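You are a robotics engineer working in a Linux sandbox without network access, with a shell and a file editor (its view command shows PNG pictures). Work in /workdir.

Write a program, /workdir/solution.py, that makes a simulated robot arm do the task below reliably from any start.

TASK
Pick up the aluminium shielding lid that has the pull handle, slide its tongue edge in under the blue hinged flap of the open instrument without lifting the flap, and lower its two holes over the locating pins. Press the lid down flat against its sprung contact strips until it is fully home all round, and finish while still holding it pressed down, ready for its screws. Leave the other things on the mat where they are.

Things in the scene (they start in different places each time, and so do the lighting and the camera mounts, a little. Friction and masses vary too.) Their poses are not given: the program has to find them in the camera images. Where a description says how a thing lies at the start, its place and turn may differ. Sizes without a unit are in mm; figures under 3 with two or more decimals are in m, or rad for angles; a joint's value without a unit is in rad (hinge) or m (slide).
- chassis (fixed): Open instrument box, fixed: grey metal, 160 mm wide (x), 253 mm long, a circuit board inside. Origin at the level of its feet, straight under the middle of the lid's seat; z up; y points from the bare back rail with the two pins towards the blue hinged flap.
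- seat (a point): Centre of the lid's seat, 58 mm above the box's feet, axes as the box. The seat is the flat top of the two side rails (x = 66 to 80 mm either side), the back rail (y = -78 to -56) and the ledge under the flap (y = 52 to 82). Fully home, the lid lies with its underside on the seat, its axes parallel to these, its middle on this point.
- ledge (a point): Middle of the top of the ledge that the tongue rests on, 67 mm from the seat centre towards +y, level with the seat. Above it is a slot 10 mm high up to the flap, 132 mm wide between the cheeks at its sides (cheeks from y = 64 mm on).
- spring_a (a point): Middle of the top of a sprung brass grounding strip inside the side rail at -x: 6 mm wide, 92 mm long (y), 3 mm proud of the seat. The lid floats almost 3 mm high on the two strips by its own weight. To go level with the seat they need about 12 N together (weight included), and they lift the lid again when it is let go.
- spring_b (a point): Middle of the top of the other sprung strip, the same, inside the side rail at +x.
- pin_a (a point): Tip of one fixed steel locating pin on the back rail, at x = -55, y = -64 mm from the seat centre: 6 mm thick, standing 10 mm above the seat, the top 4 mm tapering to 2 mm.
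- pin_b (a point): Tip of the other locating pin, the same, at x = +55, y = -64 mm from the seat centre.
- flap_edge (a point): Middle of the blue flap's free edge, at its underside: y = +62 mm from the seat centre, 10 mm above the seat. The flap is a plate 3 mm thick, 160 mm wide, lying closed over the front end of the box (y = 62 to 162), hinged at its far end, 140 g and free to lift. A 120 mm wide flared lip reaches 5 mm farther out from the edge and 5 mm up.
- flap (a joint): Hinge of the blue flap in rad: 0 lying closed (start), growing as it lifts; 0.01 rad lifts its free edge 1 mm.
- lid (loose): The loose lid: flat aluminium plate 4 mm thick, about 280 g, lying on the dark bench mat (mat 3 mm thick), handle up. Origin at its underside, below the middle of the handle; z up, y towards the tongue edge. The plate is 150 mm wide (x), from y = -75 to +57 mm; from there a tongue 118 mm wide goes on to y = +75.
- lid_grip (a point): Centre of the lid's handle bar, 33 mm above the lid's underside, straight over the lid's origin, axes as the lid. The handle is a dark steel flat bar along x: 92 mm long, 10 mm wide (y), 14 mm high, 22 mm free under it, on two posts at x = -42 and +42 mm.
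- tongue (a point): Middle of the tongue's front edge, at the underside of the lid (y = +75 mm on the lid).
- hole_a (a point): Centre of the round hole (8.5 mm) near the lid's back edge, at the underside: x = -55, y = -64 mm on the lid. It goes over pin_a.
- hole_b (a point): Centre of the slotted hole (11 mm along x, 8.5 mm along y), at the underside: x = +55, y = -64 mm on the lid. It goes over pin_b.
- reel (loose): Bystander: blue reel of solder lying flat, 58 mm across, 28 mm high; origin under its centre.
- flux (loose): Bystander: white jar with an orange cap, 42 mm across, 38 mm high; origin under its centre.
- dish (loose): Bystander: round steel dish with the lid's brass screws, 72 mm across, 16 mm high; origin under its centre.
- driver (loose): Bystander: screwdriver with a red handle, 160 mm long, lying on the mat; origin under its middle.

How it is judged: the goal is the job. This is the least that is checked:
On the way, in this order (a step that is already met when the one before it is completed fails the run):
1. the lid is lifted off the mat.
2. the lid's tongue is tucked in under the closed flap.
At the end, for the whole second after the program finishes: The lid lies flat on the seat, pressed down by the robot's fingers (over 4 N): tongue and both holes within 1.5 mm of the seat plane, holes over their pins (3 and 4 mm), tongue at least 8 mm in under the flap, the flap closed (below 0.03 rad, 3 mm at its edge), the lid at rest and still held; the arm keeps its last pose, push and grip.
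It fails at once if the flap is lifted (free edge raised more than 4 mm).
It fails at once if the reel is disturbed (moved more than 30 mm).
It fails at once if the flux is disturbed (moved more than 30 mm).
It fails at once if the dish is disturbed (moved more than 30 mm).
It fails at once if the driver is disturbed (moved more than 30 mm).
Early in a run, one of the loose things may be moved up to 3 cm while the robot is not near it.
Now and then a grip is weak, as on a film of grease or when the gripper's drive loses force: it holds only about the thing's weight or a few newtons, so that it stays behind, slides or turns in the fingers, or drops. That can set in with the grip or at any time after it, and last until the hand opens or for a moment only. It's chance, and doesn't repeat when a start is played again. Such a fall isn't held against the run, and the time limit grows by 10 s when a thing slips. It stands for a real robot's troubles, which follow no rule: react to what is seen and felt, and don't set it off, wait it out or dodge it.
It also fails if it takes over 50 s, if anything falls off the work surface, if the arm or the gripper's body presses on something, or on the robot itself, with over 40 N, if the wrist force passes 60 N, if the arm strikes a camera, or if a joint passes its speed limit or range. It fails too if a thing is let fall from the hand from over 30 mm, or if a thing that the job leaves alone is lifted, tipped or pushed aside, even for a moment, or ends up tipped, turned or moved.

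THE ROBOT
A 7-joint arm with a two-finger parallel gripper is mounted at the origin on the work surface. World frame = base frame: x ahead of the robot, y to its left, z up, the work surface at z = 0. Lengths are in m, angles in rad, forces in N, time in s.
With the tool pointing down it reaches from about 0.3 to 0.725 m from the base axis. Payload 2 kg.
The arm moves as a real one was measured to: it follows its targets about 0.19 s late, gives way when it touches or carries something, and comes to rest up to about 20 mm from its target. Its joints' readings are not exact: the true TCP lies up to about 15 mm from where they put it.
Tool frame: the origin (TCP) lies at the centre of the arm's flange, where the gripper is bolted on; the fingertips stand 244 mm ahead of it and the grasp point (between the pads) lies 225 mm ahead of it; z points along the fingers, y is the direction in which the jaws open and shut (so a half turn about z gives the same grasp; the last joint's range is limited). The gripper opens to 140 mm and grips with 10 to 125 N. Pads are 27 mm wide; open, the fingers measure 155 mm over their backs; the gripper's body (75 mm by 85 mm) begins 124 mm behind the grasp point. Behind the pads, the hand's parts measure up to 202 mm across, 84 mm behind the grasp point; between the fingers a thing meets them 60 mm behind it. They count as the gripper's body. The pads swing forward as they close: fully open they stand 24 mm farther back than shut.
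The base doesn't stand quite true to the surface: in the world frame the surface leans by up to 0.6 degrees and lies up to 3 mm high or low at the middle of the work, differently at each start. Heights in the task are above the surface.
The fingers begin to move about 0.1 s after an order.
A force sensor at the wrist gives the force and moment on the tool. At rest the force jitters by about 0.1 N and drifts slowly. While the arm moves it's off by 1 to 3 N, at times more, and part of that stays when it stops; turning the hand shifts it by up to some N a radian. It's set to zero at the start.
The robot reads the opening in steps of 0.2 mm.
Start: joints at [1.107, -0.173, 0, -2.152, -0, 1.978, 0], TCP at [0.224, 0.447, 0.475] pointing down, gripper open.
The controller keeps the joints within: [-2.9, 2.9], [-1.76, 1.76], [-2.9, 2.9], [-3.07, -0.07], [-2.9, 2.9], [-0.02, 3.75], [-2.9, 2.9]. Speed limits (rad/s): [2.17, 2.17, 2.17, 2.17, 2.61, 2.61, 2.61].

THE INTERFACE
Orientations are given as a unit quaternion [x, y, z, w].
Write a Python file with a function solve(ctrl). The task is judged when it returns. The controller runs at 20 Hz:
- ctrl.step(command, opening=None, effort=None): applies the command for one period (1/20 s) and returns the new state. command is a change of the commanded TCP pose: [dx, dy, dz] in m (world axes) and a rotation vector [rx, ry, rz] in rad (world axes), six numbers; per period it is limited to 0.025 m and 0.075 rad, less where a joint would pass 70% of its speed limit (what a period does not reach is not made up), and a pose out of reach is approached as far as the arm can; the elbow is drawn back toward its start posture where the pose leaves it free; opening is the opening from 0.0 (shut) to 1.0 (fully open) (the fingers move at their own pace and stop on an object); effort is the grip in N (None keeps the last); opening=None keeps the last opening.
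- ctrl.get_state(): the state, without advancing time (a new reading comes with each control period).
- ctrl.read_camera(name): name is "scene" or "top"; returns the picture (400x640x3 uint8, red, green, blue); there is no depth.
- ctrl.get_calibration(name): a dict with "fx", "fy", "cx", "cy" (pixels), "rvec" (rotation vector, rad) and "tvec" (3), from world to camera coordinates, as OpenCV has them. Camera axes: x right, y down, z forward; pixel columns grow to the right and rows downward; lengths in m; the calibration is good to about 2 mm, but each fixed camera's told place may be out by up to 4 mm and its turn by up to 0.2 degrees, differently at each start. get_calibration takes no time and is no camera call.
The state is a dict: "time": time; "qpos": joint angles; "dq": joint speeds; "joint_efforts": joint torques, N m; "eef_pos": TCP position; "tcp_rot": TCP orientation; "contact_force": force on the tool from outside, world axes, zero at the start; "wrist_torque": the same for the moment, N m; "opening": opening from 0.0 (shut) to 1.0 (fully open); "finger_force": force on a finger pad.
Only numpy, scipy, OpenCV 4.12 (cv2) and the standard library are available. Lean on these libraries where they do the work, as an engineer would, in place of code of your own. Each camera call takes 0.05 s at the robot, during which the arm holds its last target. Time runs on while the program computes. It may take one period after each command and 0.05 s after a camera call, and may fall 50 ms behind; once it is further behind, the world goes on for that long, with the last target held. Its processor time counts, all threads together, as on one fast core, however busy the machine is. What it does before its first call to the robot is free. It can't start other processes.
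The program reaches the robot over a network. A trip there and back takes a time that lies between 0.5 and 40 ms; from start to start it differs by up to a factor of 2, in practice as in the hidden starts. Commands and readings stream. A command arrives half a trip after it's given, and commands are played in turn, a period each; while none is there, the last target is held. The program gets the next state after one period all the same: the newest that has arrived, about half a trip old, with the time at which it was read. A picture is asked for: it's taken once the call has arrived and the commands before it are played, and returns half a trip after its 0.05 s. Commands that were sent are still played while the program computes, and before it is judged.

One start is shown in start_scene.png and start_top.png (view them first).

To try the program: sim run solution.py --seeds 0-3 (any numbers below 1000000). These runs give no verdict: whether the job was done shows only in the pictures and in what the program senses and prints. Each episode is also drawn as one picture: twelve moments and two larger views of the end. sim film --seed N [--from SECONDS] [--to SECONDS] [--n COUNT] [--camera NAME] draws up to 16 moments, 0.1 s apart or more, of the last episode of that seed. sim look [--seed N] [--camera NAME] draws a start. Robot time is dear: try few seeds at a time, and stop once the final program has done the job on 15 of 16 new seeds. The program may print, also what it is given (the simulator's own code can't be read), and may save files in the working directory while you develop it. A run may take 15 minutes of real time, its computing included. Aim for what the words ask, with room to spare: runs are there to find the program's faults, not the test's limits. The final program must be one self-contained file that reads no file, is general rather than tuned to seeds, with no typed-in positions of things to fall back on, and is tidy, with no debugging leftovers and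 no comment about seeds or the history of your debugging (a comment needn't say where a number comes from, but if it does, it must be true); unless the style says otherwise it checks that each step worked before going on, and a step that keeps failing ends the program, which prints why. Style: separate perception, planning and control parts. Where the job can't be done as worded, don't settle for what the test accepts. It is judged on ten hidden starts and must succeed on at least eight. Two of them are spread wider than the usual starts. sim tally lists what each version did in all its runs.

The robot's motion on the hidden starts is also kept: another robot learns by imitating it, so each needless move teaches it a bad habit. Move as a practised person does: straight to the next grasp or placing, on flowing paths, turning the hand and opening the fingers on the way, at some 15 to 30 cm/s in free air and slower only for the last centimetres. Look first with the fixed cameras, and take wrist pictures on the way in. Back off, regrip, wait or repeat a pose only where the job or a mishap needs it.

View /workdir/start_scene.png

View /workdir/start_top.png

```bash
cd /workdir; ls -la; sim --help; sim run --help; sim look --help; sim film --help; nproc; python3 -V
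```

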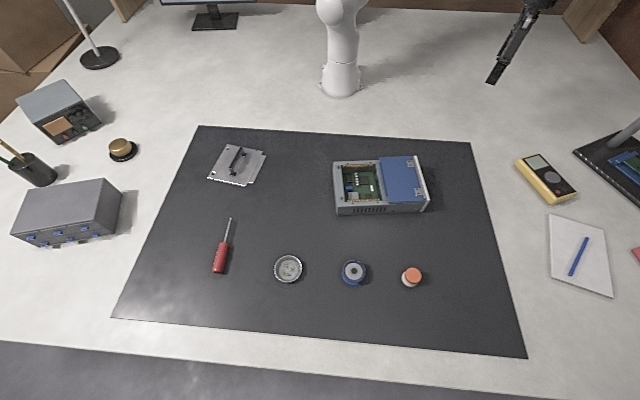

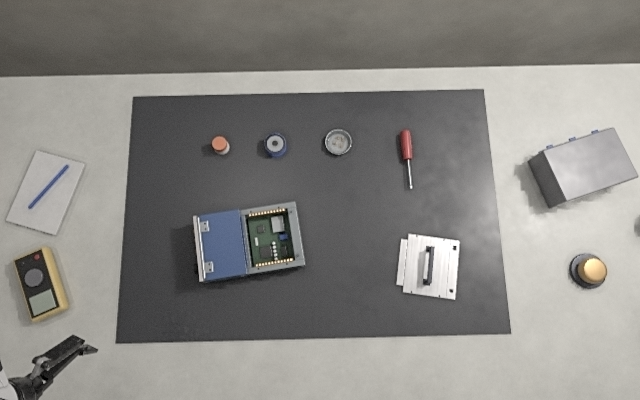

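```text
total 644
drwxr-xr-x  3 agent agent   4096 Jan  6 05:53 .
drwxr-xr-x 23 root  root    4096 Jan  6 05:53 ..
drwxr-xr-x  2 agent agent   4096 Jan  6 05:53 pics
-rw-r--r--  1 agent agent 338223 Jan  1  1970 start_scene.png
-rw-r--r--  1 agent agent 306337 Jan  1  1970 start_top.png
usage: sim [-h] {run,look,film,tally} ...

positional arguments:
  {run,look,film,tally}

options:
  -h, --help            show this help message and exit
usage: sim run [-h] [--seeds SEEDS] [--film] program

positional arguments:
  program

options:
  -h, --help     show this help message and exit
  --seeds SEEDS
  --film
usage: sim look [-h] [--seed SEED] [--camera CAMERA]

options:
  -h, --help       show this help message and exit
  --seed SEED
  --camera CAMERA
usage: sim film [-h] [--seed SEED] [--from START] [--to STOP] [--n N]
                [--camera CAMERA]

options:
  -h, --help       show this help message and exit
  --seed SEED
  --from START
  --to STOP
  --n N
  --camera CAMERA
4
Python 3.13.15
```

```bash
cd /workdir; mkdir -p data; cat > grab.py <<'E'
import numpy as np, cv2, pickle, time, os
def solve(ctrl):
    d={}
    for n in ("scene","top"):
        d[n]=[ctrl.read_camera(n) for _ in range(2)]; d[n+"_cal"]=ctrl.get_calibration(n)
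    d["state"]=ctrl.get_state()
    k=len([f for f in os.listdir("data") if f.startswith("start")])
    pickle.dump(d,open(f"data/start{k}.pkl","wb"))
    print(k,d["scene_cal"],d["top_cal"],d["state"])
E
time sim run grab.py --seeds 0-0; ls data pics; python3 -c "import matplotlib; print(matplotlib.__version__)"; python3 -m pip list 2>/dev/null
```

```text
seed 0: ran (1.55 s)
  peaks (forces smoothed over 0.04 s; joint_speed as a share of its limit): {'wrist_N': 0.05, 'joint_speed': 0.0}
  printed:
    0 {'fx': 276.3096898273373, 'fy': 276.3096898273373, 'cx': 320.0650718945447, 'cy': 196.61625639052377, 'rvec': array([ 1.81028514,  2.02173083, -0.55829657]), 'tvec': array([ 0.10392963, -0.45739265,  1.12789727])} {'fx': 459.69596369898164, 'fy': 459.69596369898164, 'cx': 316.64876159982094, 'cy': 198.16710138198619, 'rvec': array([ 2.08593491, -2.14014593,  0.20808139]), 'tvec': array([-0.04144073,  0.60108128,  1.0960756 ])} {'time': 0.25, 'qpos': array([ 1.10701127e+00, -1.70569769e-01,  1.93766845e-05, -2.15260145e+00,
            7.03713304e-08,  1.97842059e+00,  3.07080156e-06]), 'dq': array([ 2.44251204e-03,  5.34186180e-04,  3.87994061e-03,  2.64497046e-03,
           -9.73557321e-05,  1.12328454e-03, -2.59423157e-03]), 'joint_efforts': array([ -0.06599989, -26.36954628,  -0.24964392,  24.14860872,
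             0.67215953,   2.60186849,  -0.05798755]), 'eef_pos': array([0.22376695, 0.44740254, 0.47325593]), 'tcp_rot': array([ 0.85068135,  0.52567859, -0.0015351 ,  0.00095052]), 'contact_force': array([-0.0808146 , -0.16770551,  0.0537409 ]), 'wrist_torque': array([ 2.74729599e-03, -8.88838326e-05, -1.78251944e-03]), 'finger_force': 0.0, 'opening': 0.9999428571428571}
1 run
data:
start0.pkl

pics:

real	0m3.934s
user	0m0.033s
sys	0m0.019s
Traceback (most recent call last):
  File "<string>", line 1, in <module>
    import matplotlib; print(matplotlib.__version__)
    ^^^^^^^^^^^^^^^^^
ModuleNotFoundError: No module named 'matplotlib'
```

```bash
cd /workdir; sim run grab.py --seeds 1-11 | grep -c ran; cat > v.py <<'E'
import pickle,cv2,numpy as np
for n in ("top","scene"):
    ims=[pickle.load(open(f"data/start{k}.pkl","rb"))[n][0][:,:,::-1] for k in range(12)]
    cv2.imwrite(f"pics/all_{n}.png",np.vstack([np.hstack(ims[i:i+3]) for i in range(0,12,3)]))
for k in range(12):
    d=pickle.load(open(f"data/start{k}.pkl","rb"))
    for n in ("top","scene"):
        c=d[n+"_cal"];R=cv2.Rodrigues(c['rvec'])[0];print(k,n,(-R.T@c['tvec']).round(3),R[2].round(3),round(c['fx'],1),np.std(d[n][0].astype(float)-d[n][1]).round(2),end=' | ')
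    print()
E
python3 v.py
```

View /workdir/pics/all_top.png

View /workdir/pics/all_scene.png

```text
11
0 top [ 0.368 -0.06   1.194] [ 0.2    0.002 -0.98 ] 459.7 2.38 | 0 scene [ 0.984 -0.006  0.723] [-0.519 -0.047 -0.854] 276.3 2.52 | 
1 top [ 0.361 -0.054  1.222] [ 0.203  0.014 -0.979] 459.7 2.42 | 1 scene [1.005 0.014 0.708] [-0.561 -0.05  -0.826] 276.3 2.63 | 
2 top [ 0.361 -0.034  1.216] [ 0.204 -0.018 -0.979] 459.7 2.29 | 2 scene [ 1.003 -0.002  0.709] [-0.527 -0.072 -0.847] 276.3 2.59 | 
3 top [ 0.364 -0.046  1.214] [ 0.183  0.014 -0.983] 459.7 2.22 | 3 scene [ 0.996 -0.015  0.711] [-0.52  -0.051 -0.853] 276.3 2.51 | 
4 top [ 0.363 -0.043  1.216] [ 0.2   -0.001 -0.98 ] 459.7 2.5 | 4 scene [ 0.992 -0.023  0.681] [-0.549 -0.011 -0.836] 276.3 2.62 | 
5 top [ 0.345 -0.061  1.197] [ 0.215  0.025 -0.976] 459.7 2.11 | 5 scene [ 0.976 -0.026  0.686] [-0.522 -0.043 -0.852] 276.3 2.44 | 
6 top [ 0.399 -0.059  1.21 ] [ 0.177  0.001 -0.984] 459.7 2.35 | 6 scene [ 0.99  -0.011  0.713] [-0.531 -0.028 -0.847] 276.3 2.51 | 
7 top [ 0.362 -0.041  1.204] [ 0.196 -0.011 -0.981] 459.7 2.41 | 7 scene [ 0.99  -0.021  0.706] [-0.52  -0.037 -0.853] 276.3 2.57 | 
8 top [ 0.388 -0.032  1.208] [ 0.18  -0.026 -0.983] 459.7 2.48 | 8 scene [ 1.019 -0.003  0.681] [-0.586 -0.07  -0.807] 276.3 2.57 | 
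9 top [ 0.369 -0.04   1.218] [ 0.201 -0.008 -0.98 ] 459.7 2.35 | 9 scene [0.998 0.007 0.691] [-0.542 -0.055 -0.839] 276.3 2.53 | 
10 top [ 0.397 -0.056  1.226] [ 0.154 -0.004 -0.988] 459.7 2.39 | 10 scene [ 0.992 -0.001  0.704] [-0.507 -0.046 -0.861] 276.3 2.49 | 
11 top [ 0.356 -0.047  1.22 ] [ 0.203  0.01  -0.979] 459.7 2.48 | 11 scene [0.977 0.016 0.706] [-0.528 -0.075 -0.846] 276.3 2.61 |
```

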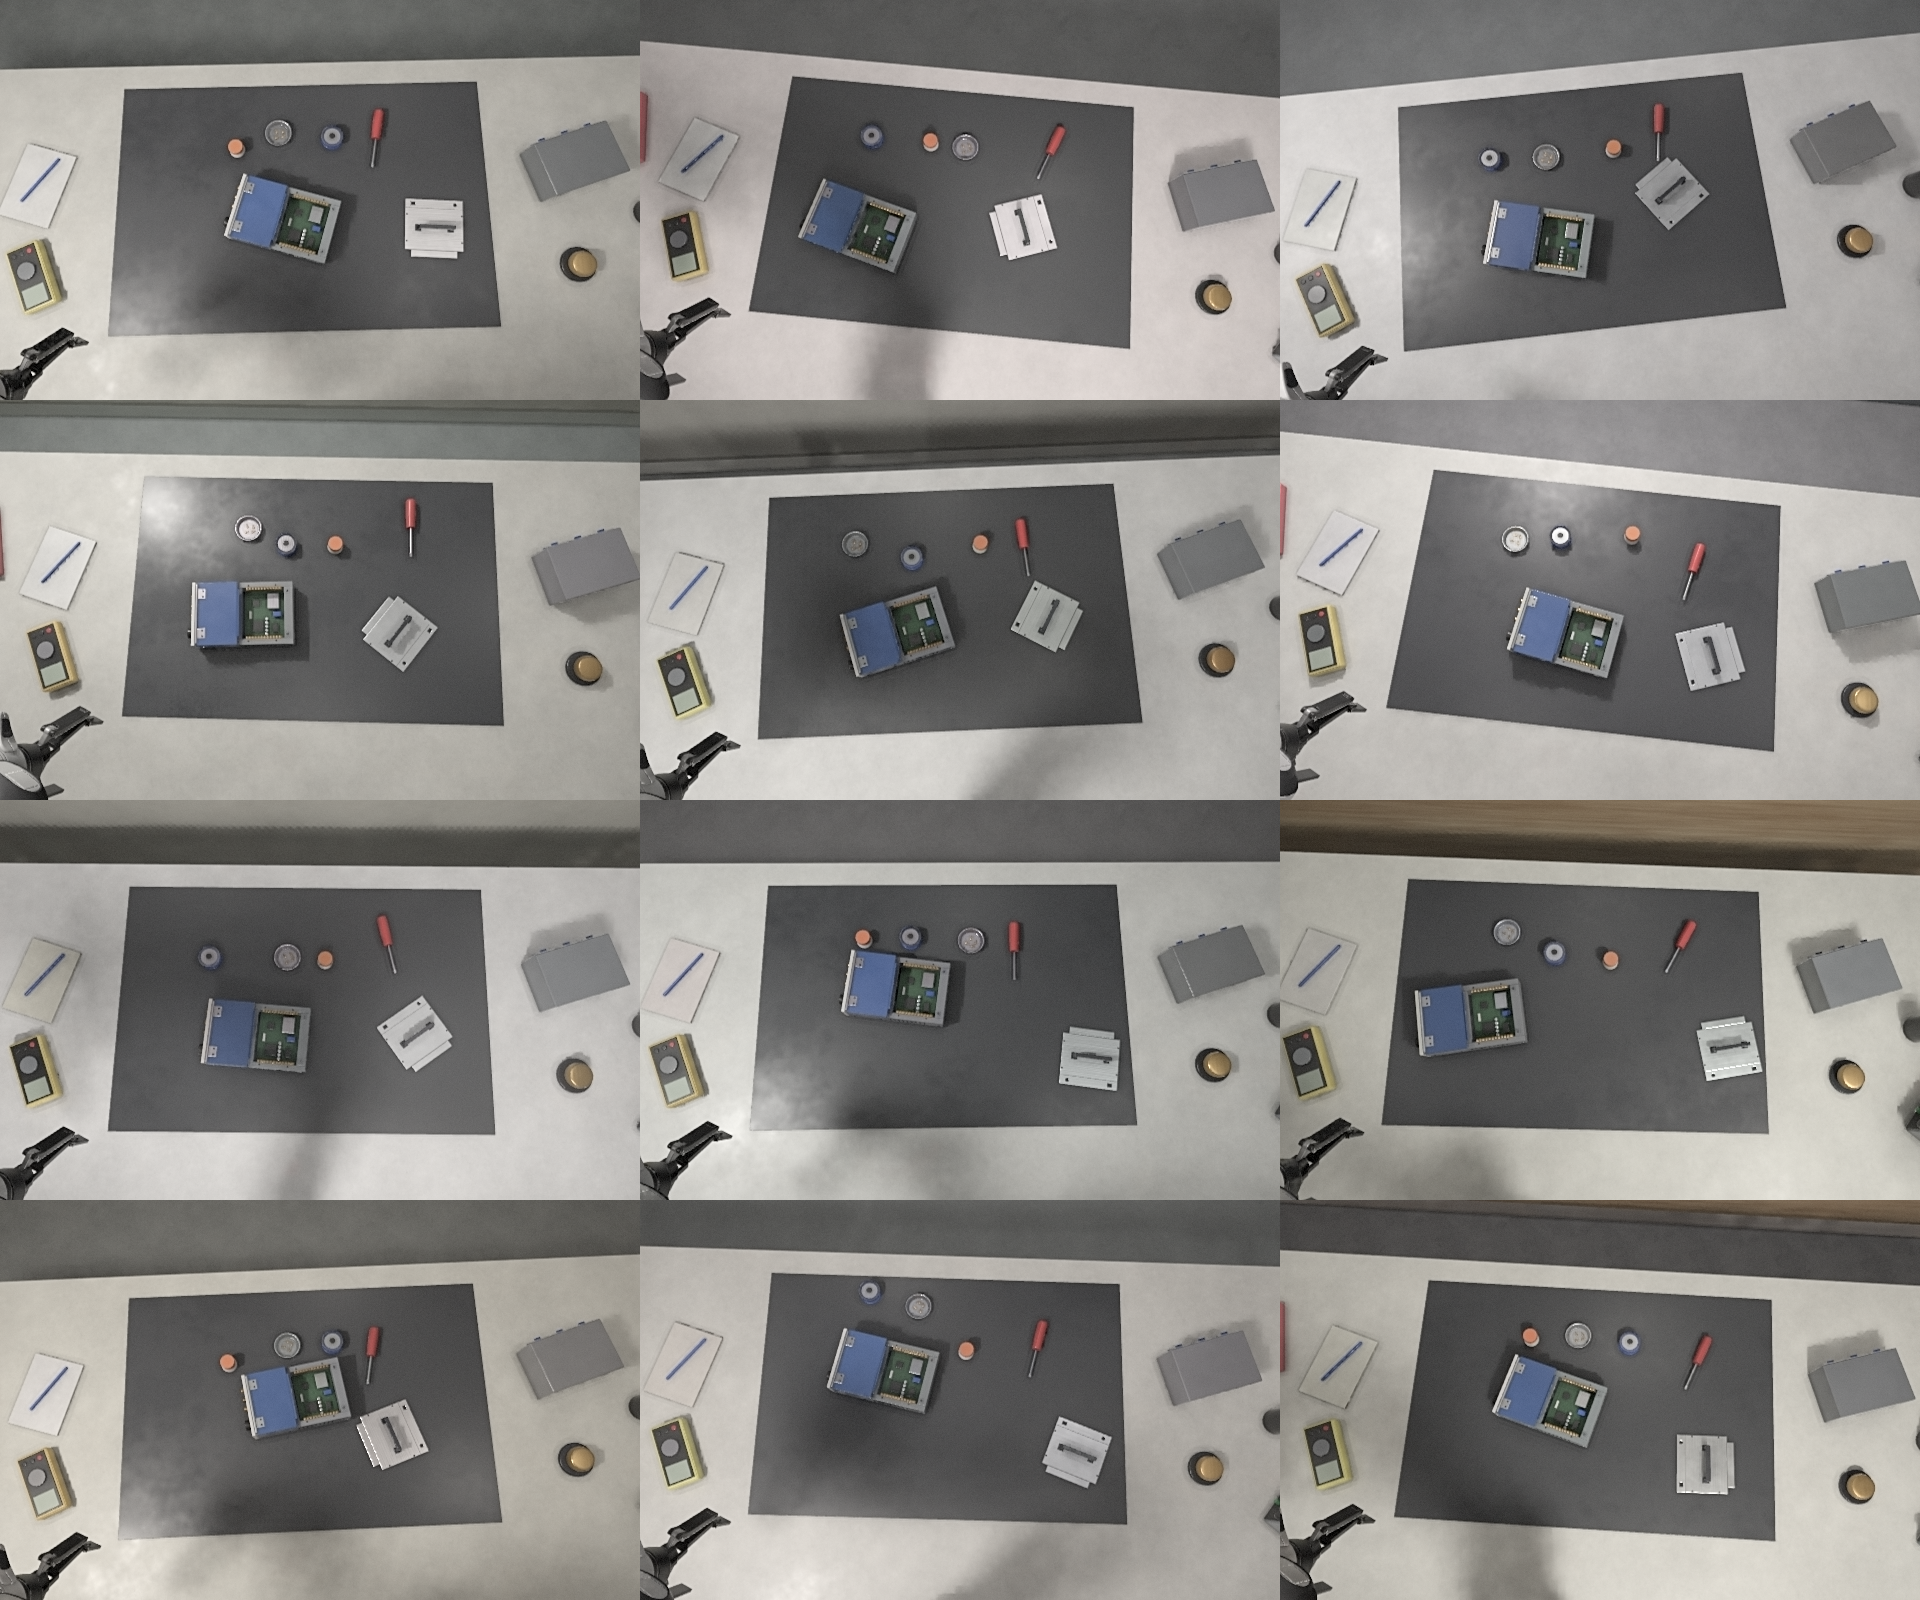

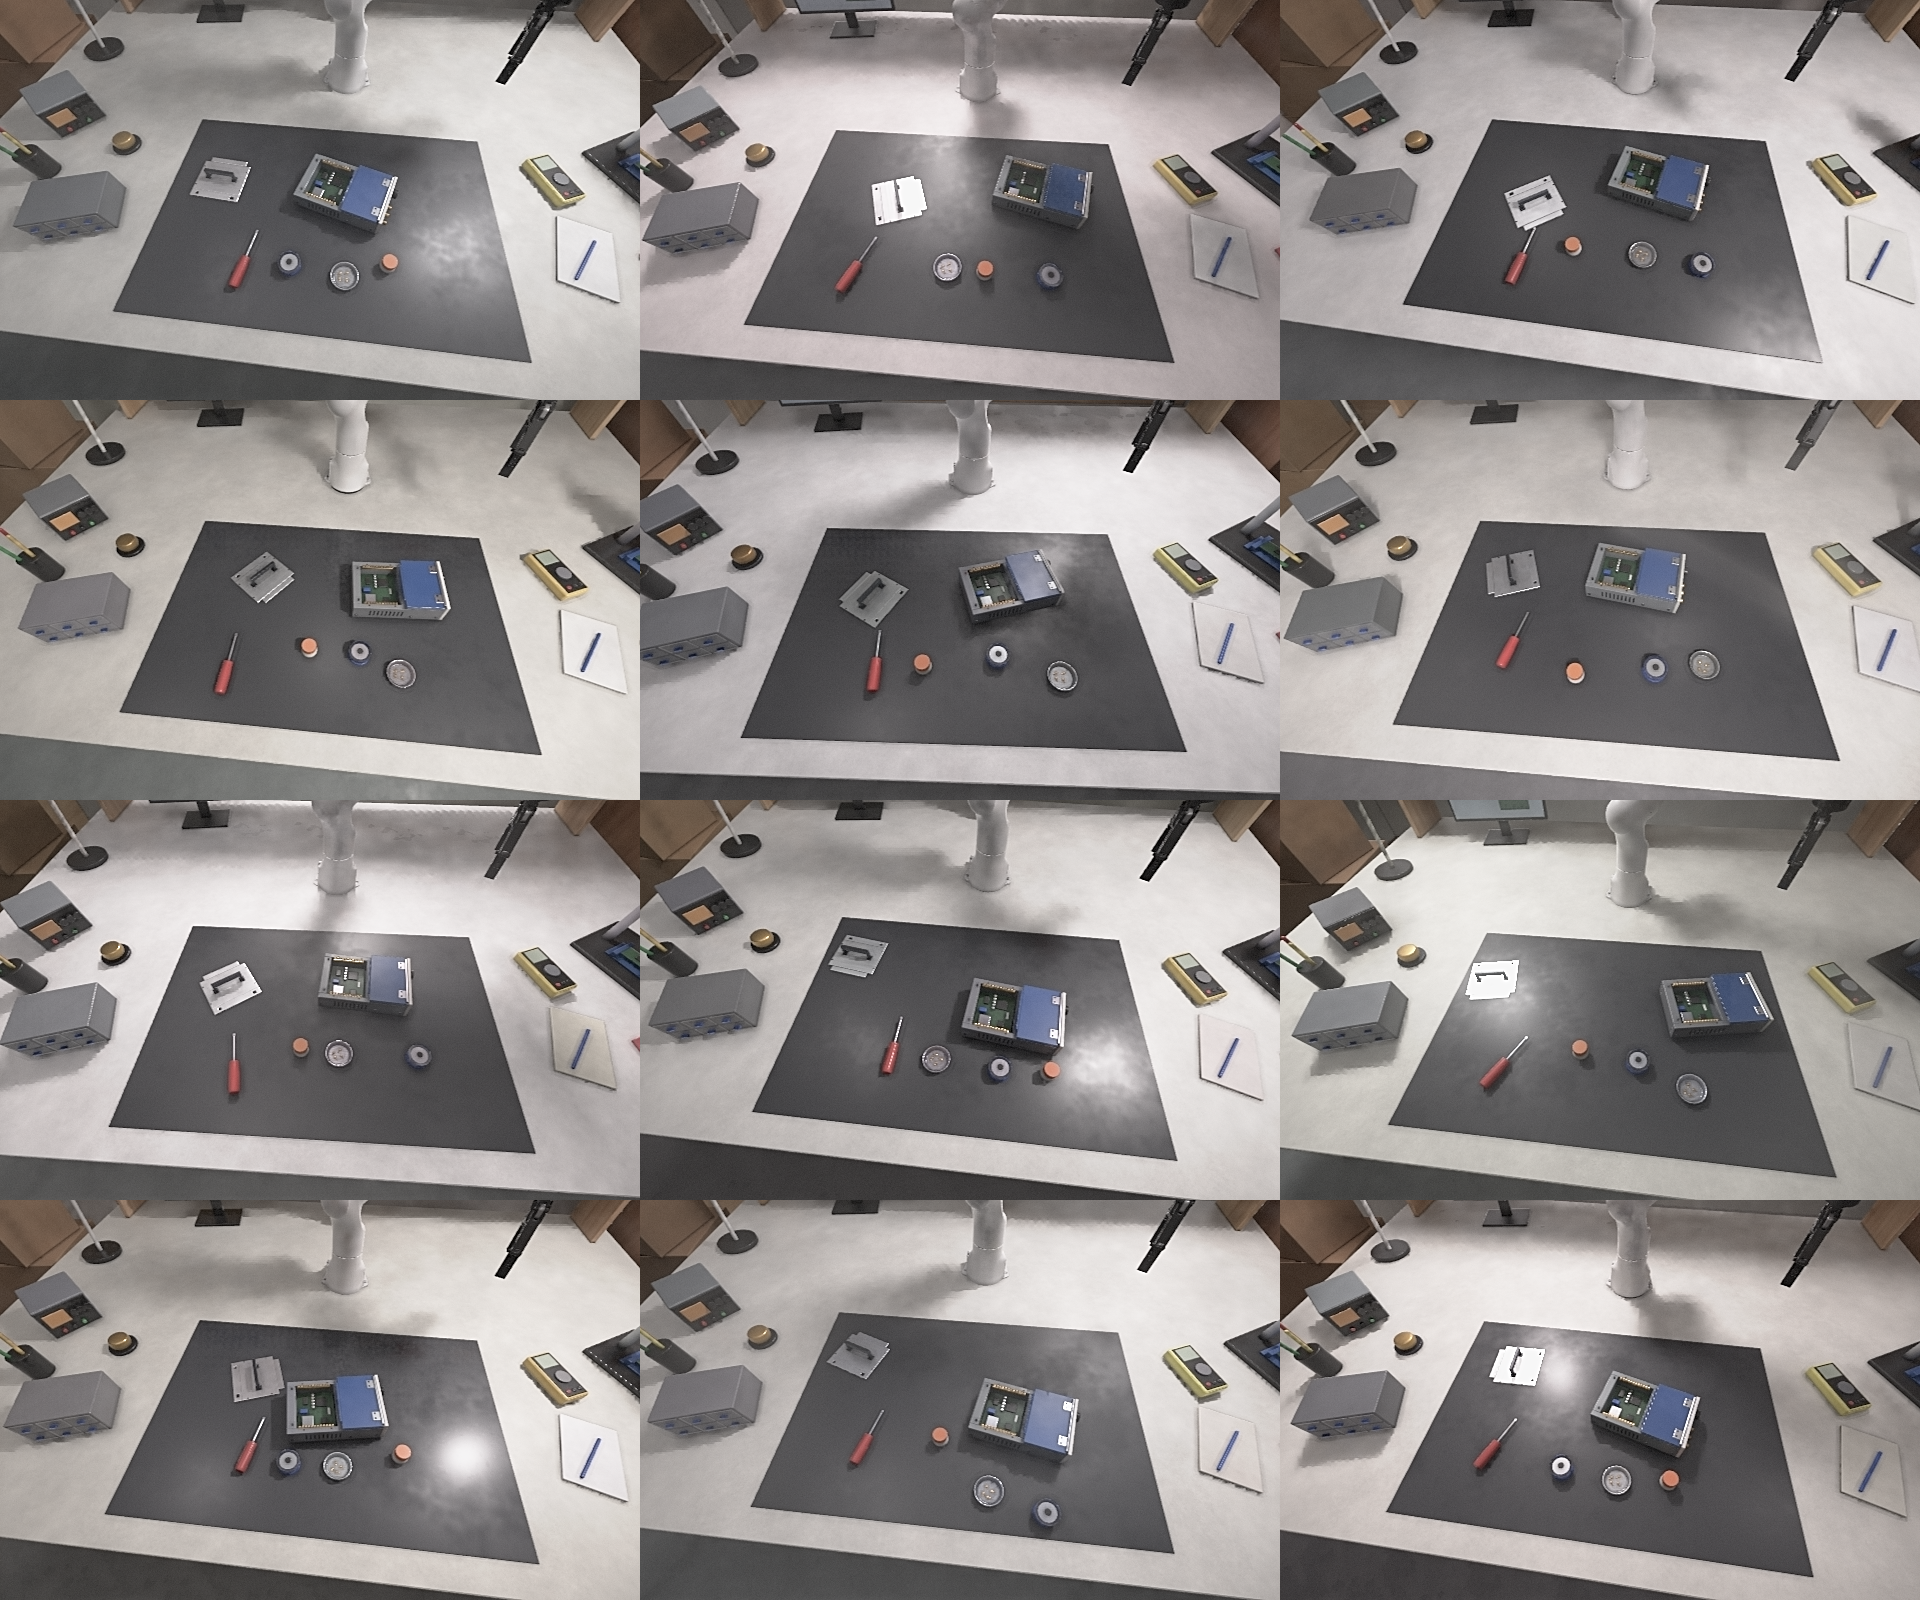

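```bash
cd /workdir; cat > v2.py <<'E'
import pickle,cv2,numpy as np
def L(k,n): return pickle.load(open(f"data/start{k}.pkl","rb"))[n][0][:,:,::-1]
def crop(im,c,w=65,h=55,s=7): return cv2.resize(im[c[1]-h:c[1]+h,c[0]-w:c[0]+w],None,fx=s,fy=s,interpolation=cv2.INTER_CUBIC)
cv2.imwrite("pics/z.png",np.vstack([np.hstack([crop(L(3,'top'),(245,215)),crop(L(3,'scene'),(400,190))]),np.hstack([crop(L(0,'top'),(283,218)),crop(L(0,'scene'),(345,192))])]))
cv2.imwrite("pics/z2.png",np.vstack([np.hstack([crop(L(3,'top'),(400,233),45,45,9),crop(L(3,'scene'),(263,178),45,45,9)]),np.hstack([crop(L(0,'top'),(435,228),45,45,9),crop(L(0,'scene'),(222,180),45,45,9)])]))
E
python3 v2.py
```

View /workdir/pics/z.png

View /workdir/pics/z2.png

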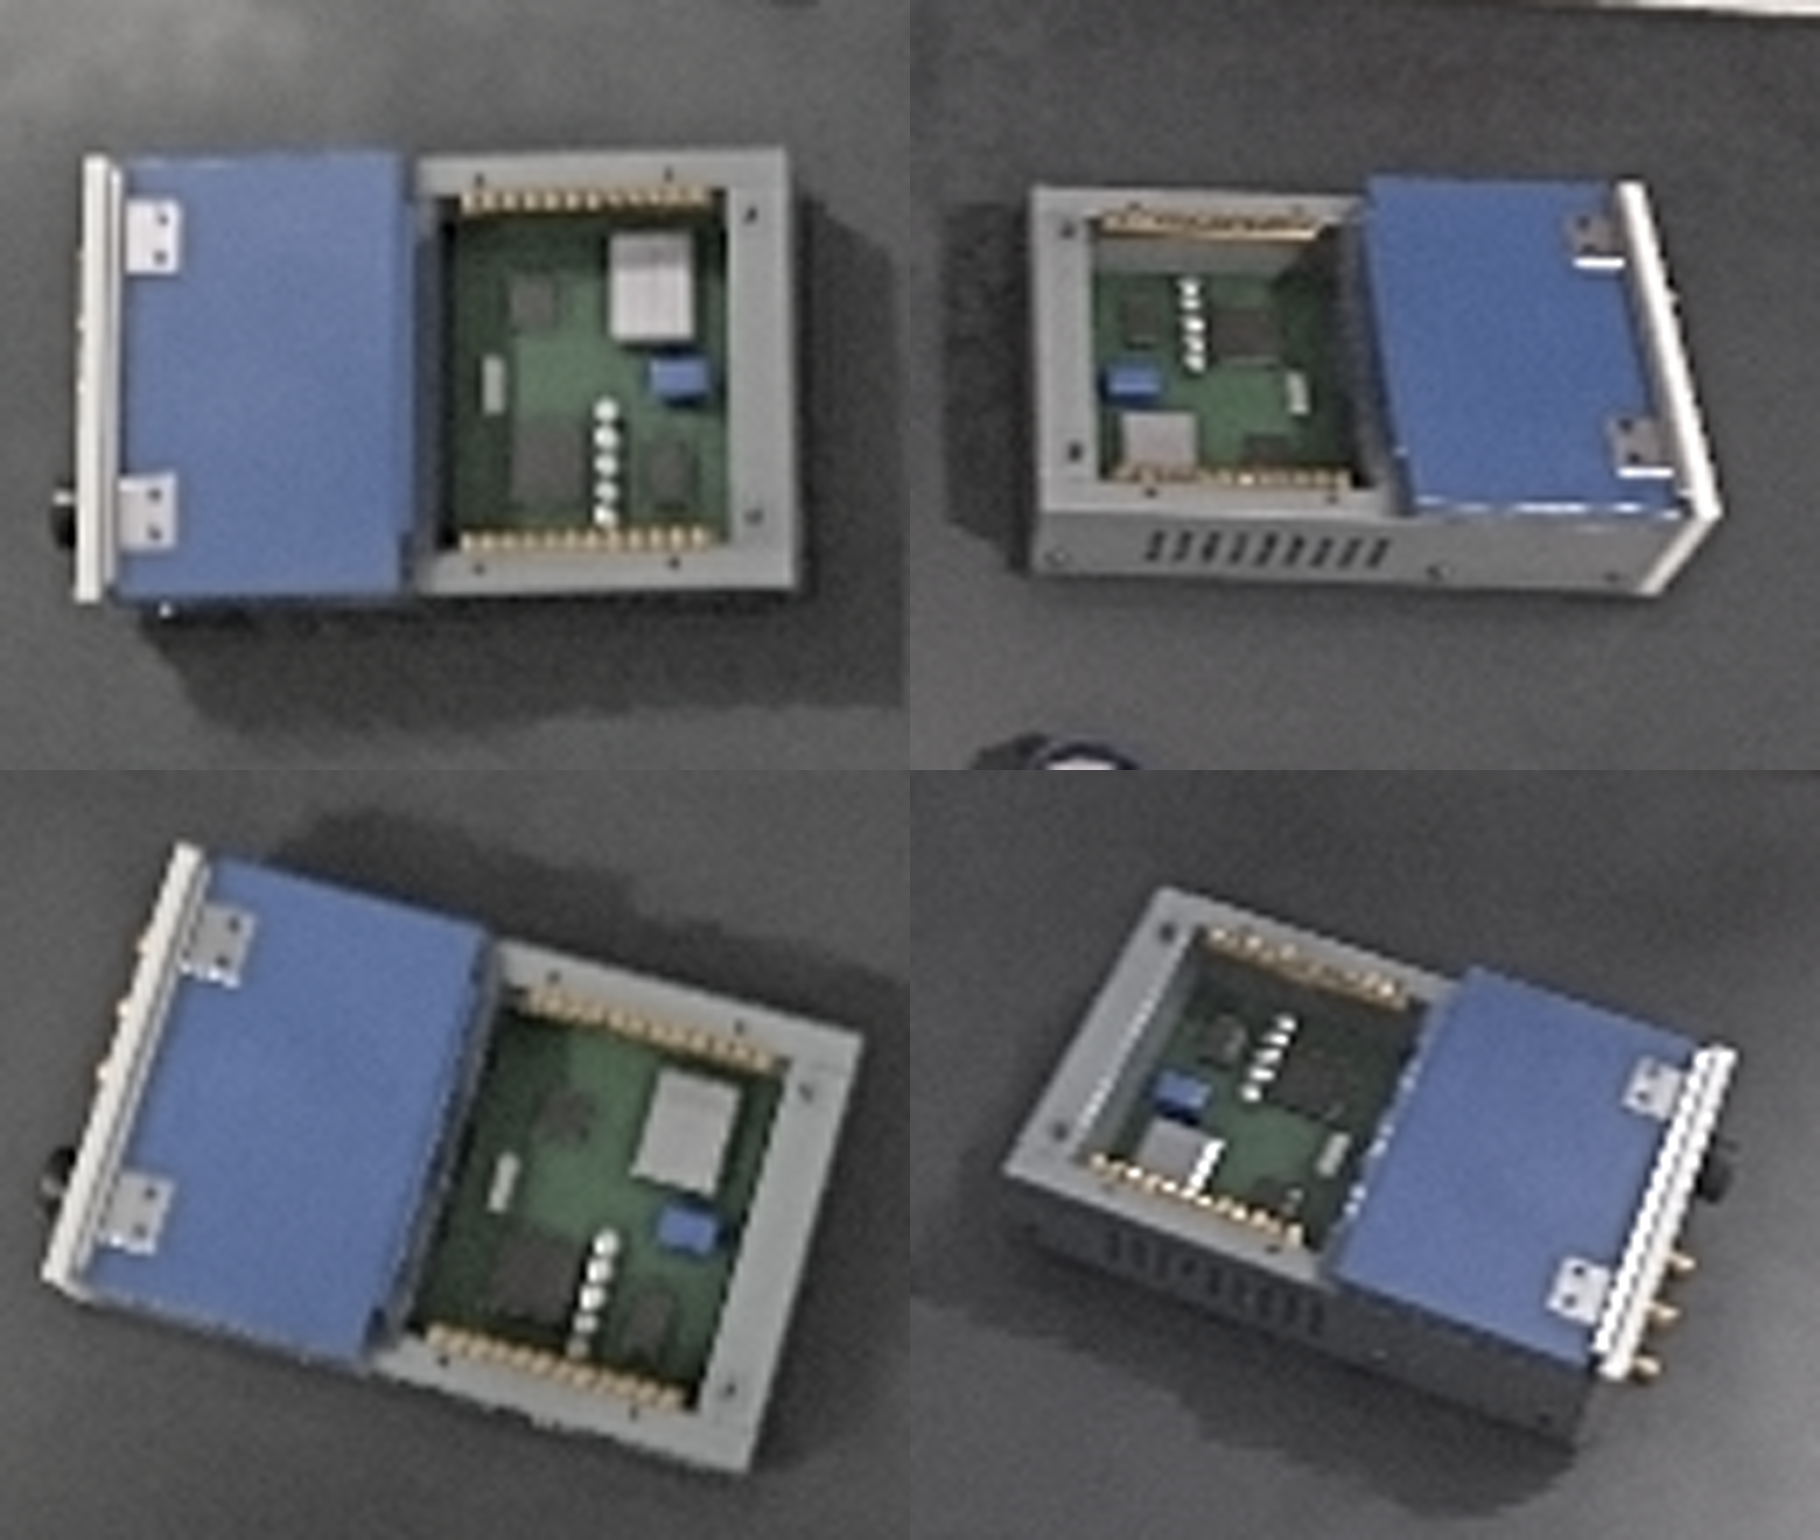

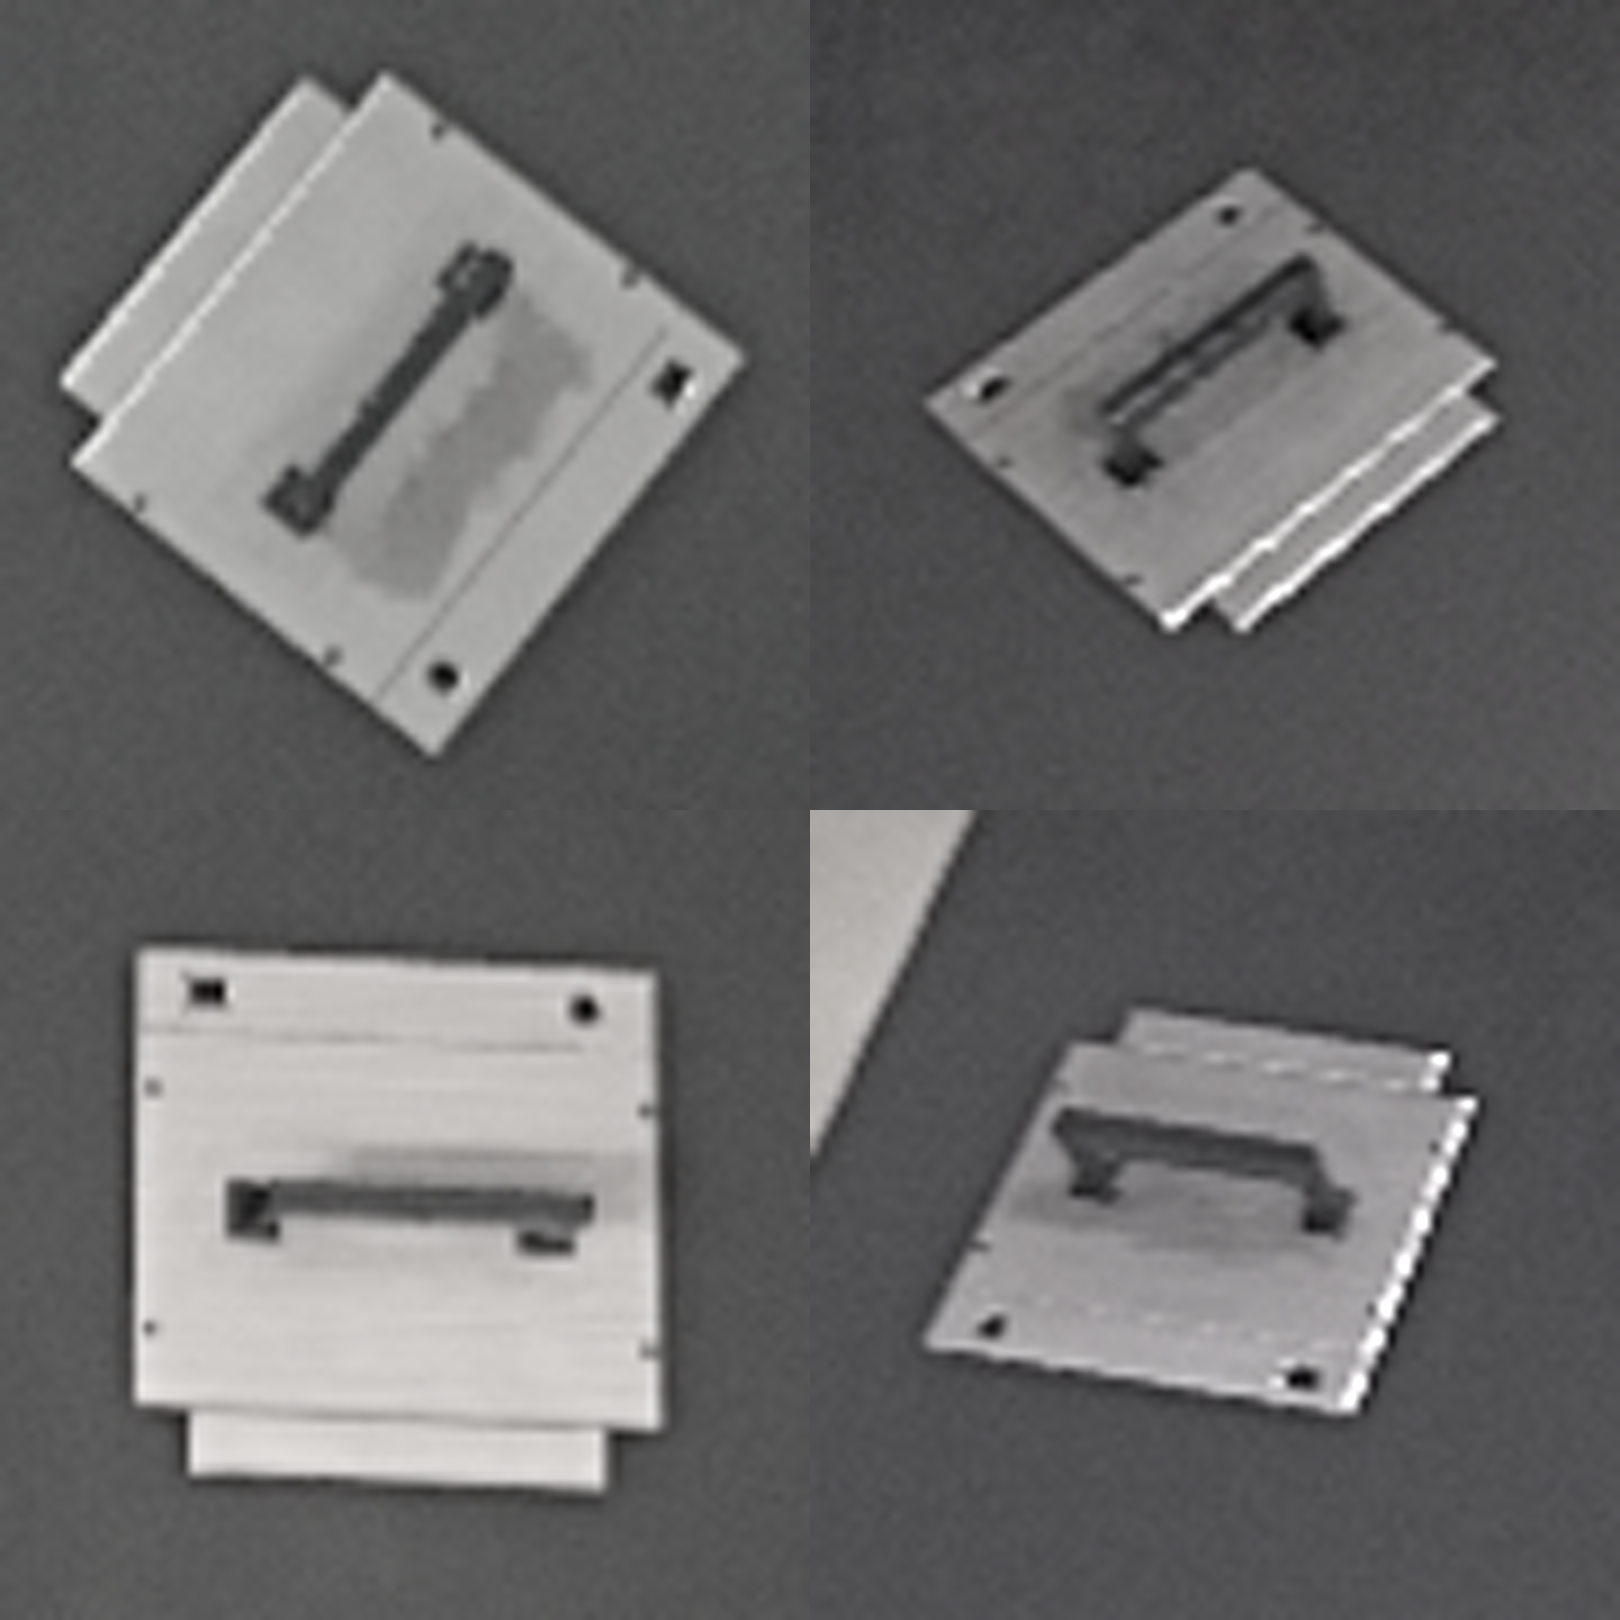

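```bash
cd /workdir; cat > per0.py <<'E'
import numpy as np, cv2
from scipy.spatial.transform import Rotation as Rot
MM=1e-3
def pose(p=(0,0,0),rv=(0,0,0)):
    T=np.eye(4);T[:3,:3]=cv2.Rodrigues(np.array(rv,float))[0];T[:3,3]=p;return T
def ap(T,P): return np.asarray(P)@T[:3,:3].T+T[:3,3]
def yaw(T): return np.arctan2(T[1,0],T[0,0])
class Cam:
    def __init__(s,c):
        s.f=np.array([c['fx'],c['fy']]);s.c=np.array([c['cx'],c['cy']]);s.T=pose(c['tvec'],c['rvec'])
    @property
    def eye(s): return np.linalg.inv(s.T)[:3,3]
    def project(s,P):
        q=ap(s.T,P);return q[...,:2]/q[...,2:]*s.f+s.c
    def rect(s,im,T,x0,x1,y0,y1,res,interp=cv2.INTER_LINEAR):
        K=np.array([[s.f[0],0,s.c[0]],[0,s.f[1],s.c[1]],[0,0,1]])
        H=K@(s.T@T)[:3][:,[0,1,3]]@np.array([[res,0,x0],[0,res,y0],[0,0,1]])
        return cv2.warpPerspective(im,H,(round((x1-x0)/res)+1,round((y1-y0)/res)+1),flags=interp|cv2.WARP_INVERSE_MAP)
X0,X1,Y0,Y1=.15,.85,-.6,.6
def coarse_box(cam,im):
    res=.002
    v=cam.rect(im,pose((0,0,.074)),X0,X1,Y0,Y1,res).astype(np.float32)
    v=cv2.GaussianBlur(v,(0,0),1);r,g,b=cv2.split(v)
    m=cv2.morphologyEx(((b-r>.16*b)&(b-r>14)&(b>g)).astype(np.uint8),cv2.MORPH_OPEN,np.ones((7,7),np.uint8))
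    c=max(cv2.findContours(m,cv2.RETR_EXTERNAL,cv2.CHAIN_APPROX_NONE)[0],key=cv2.contourArea)
    (u,w),(a,bb),ang=cv2.minAreaRect(c);ang=np.radians(ang)+(np.pi/2 if a<bb else 0)
    best=None
    for t in (ang,ang+np.pi):
        T=pose((X0+u*res,Y0+w*res,.061),(0,0,t))@pose((0,-.110,0))
        q=cam.rect(im,T,-.05,.05,-.05,.05,.004).astype(float)
        s=np.mean(q[...,1]-(q[...,0]+q[...,2])/2)
        if best is None or s>best[0]: best=(s,T)
    return best[1]
OUT=np.array([(-75,-75),(75,-75),(75,57),(59,57),(59,75),(-59,75),(-59,57),(-75,57)])*MM
def templ(t,res):
    n=round(.116/res);ss=4
    im=np.zeros(((2*n+1)*ss,)*2,np.uint8);mask=im.copy()
    R=np.array([[np.cos(t),-np.sin(t)],[np.sin(t),np.cos(t)]])
    px=lambda P:np.round((((np.array(P)@R.T)/res+n+.5)*ss-.5)*16).astype(np.int32)
    cv2.fillPoly(im,[px(OUT)],255,shift=4)
    cv2.fillPoly(im,[px([(-.048,-.007),(.048,-.007),(.048,.007),(-.048,.007)])],80,shift=4)
    for x in(-.055,.055): cv2.circle(im,tuple(px((x,-.064))),int(.005/res*ss*16),0,-1,shift=4)
    return cv2.resize(im,None,fx=1/ss,fy=1/ss,interpolation=cv2.INTER_AREA).astype(np.float32)
def hp(v): return cv2.GaussianBlur(v,(0,0),.8)-cv2.GaussianBlur(v,(0,0),3)
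RES=.004
TS=[(t,hp(templ(t,RES))) for t in np.arange(60)*np.pi/30]
def coarse_lid(cam,im,z=.007):
    v=hp(np.log(cam.rect(cv2.cvtColor(im,cv2.COLOR_RGB2GRAY),pose((0,0,z)),X0,X1,Y0,Y1,RES).astype(np.float32)+20))
    o=[]
    for t,tp in TS:
        _,s,_,(u,w)=cv2.minMaxLoc(cv2.matchTemplate(v,tp,cv2.TM_CCOEFF_NORMED));n=len(tp)//2
        o.append((s,X0+(u+n)*RES,Y0+(w+n)*RES,t))
    o.sort(reverse=True);s,x,y,t=o[0]
    alt=max(q[0] for q in o if abs((q[3]-t+np.pi)%(2*np.pi)-np.pi)>.5)
    return pose((x,y,z-.004),(0,0,t)),s,alt
E
cat > t1.py <<'E'
from per0 import *
import pickle,time
B=[];Ls=[]
for k in range(12):
    d=pickle.load(open(f"data/start{k}.pkl","rb"))
    for n in("top","scene"):
        cam=Cam(d[n+'_cal']);im=d[n][0]
        T=coarse_box(cam,im);t=time.process_time();L,s,alt=coarse_lid(cam,im)
        print(k,n,T[:2,3].round(3),round(yaw(T),3),L[:2,3].round(3),round(yaw(L),2),round(s,2),round(alt,2),round(time.process_time()-t,3))
        B.append(cam.rect(im,T,-.11,.11,-.1,.2,.0008,cv2.INTER_CUBIC)[::-1,:,::-1])
cv2.imwrite("pics/z.png",np.vstack([np.hstack(B[0:12:2]),np.hstack(B[1:12:2]),np.hstack(B[12::2]),np.hstack(B[13::2])]))
E
python3 t1.py
```

View /workdir/pics/z.png

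```text
0 top [ 0.538 -0.023] -0.287 [ 0.526 -0.36 ] 1.47 0.86 0.69 0.045
0 scene [ 0.526 -0.024] -0.278 [ 0.514 -0.36 ] 1.47 0.69 0.6 0.055
1 top [0.497 0.157] -0.255 [ 0.55 -0.22] 0.31 0.85 0.69 0.048
1 scene [0.494 0.16 ] -0.245 [ 0.55  -0.216] 0.31 0.85 0.67 0.039
2 top [0.502 0.048] -0.245 [ 0.61  -0.252] -0.94 0.82 0.65 0.04
2 scene [0.498 0.05 ] -0.236 [ 0.61  -0.252] -0.94 0.6 0.52 0.04
3 top [0.538 0.105] 0.043 [ 0.506 -0.244] -0.63 0.88 0.71 0.04
3 scene [0.541 0.107] 0.059 [ 0.51 -0.24] -0.63 0.7 0.57 0.042
4 top [0.538 0.06 ] 0.274 [ 0.55  -0.284] 2.62 0.92 0.69 0.039
4 scene [ 0.496 -0.001] 0.045 [ 0.554 -0.288] 2.62 0.76 0.61 0.041
5 top [ 0.493 -0.018] -0.157 [ 0.49 -0.34] -2.83 0.82 0.61 0.053
5 scene [ 0.491 -0.015] -0.165 [ 0.49  -0.336] -2.83 0.76 0.58 0.054
6 top [0.507 0.041] -0.077 [ 0.522 -0.32 ] 2.2 0.93 0.7 0.045
6 scene [0.521 0.043] -0.111 [ 0.522 -0.316] 2.2 0.66 0.54 0.045
7 top [0.616 0.048] -0.128 [ 0.442 -0.396] -1.68 0.76 0.59 0.055
7 scene [0.614 0.047] -0.137 [ 0.446 -0.4  ] -1.68 0.57 0.49 0.055
8 top [0.555 0.203] 0.17 [ 0.49  -0.412] -1.36 0.78 0.61 0.054
8 scene [0.558 0.201] 0.165 [ 0.49  -0.412] -1.36 0.49 0.43 0.054
9 top [ 0.625 -0.047] 0.165 [ 0.51 -0.24] 0.31 0.81 0.63 0.055
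9 scene [ 0.617 -0.047] 0.165 [ 0.506 -0.24 ] 0.31 0.76 0.59 0.054
10 top [0.638 0.079] -0.219 [ 0.45 -0.38] 1.26 0.86 0.67 0.055
10 scene [0.644 0.083] -0.207 [ 0.45  -0.376] 1.26 0.68 0.56 0.055
11 top [0.572 0.035] -0.272 [ 0.45  -0.328] 3.14 0.88 0.69 0.054
11 scene [0.577 0.033] -0.27 [ 0.454 -0.332] 3.14 0.61 0.46 0.055
```

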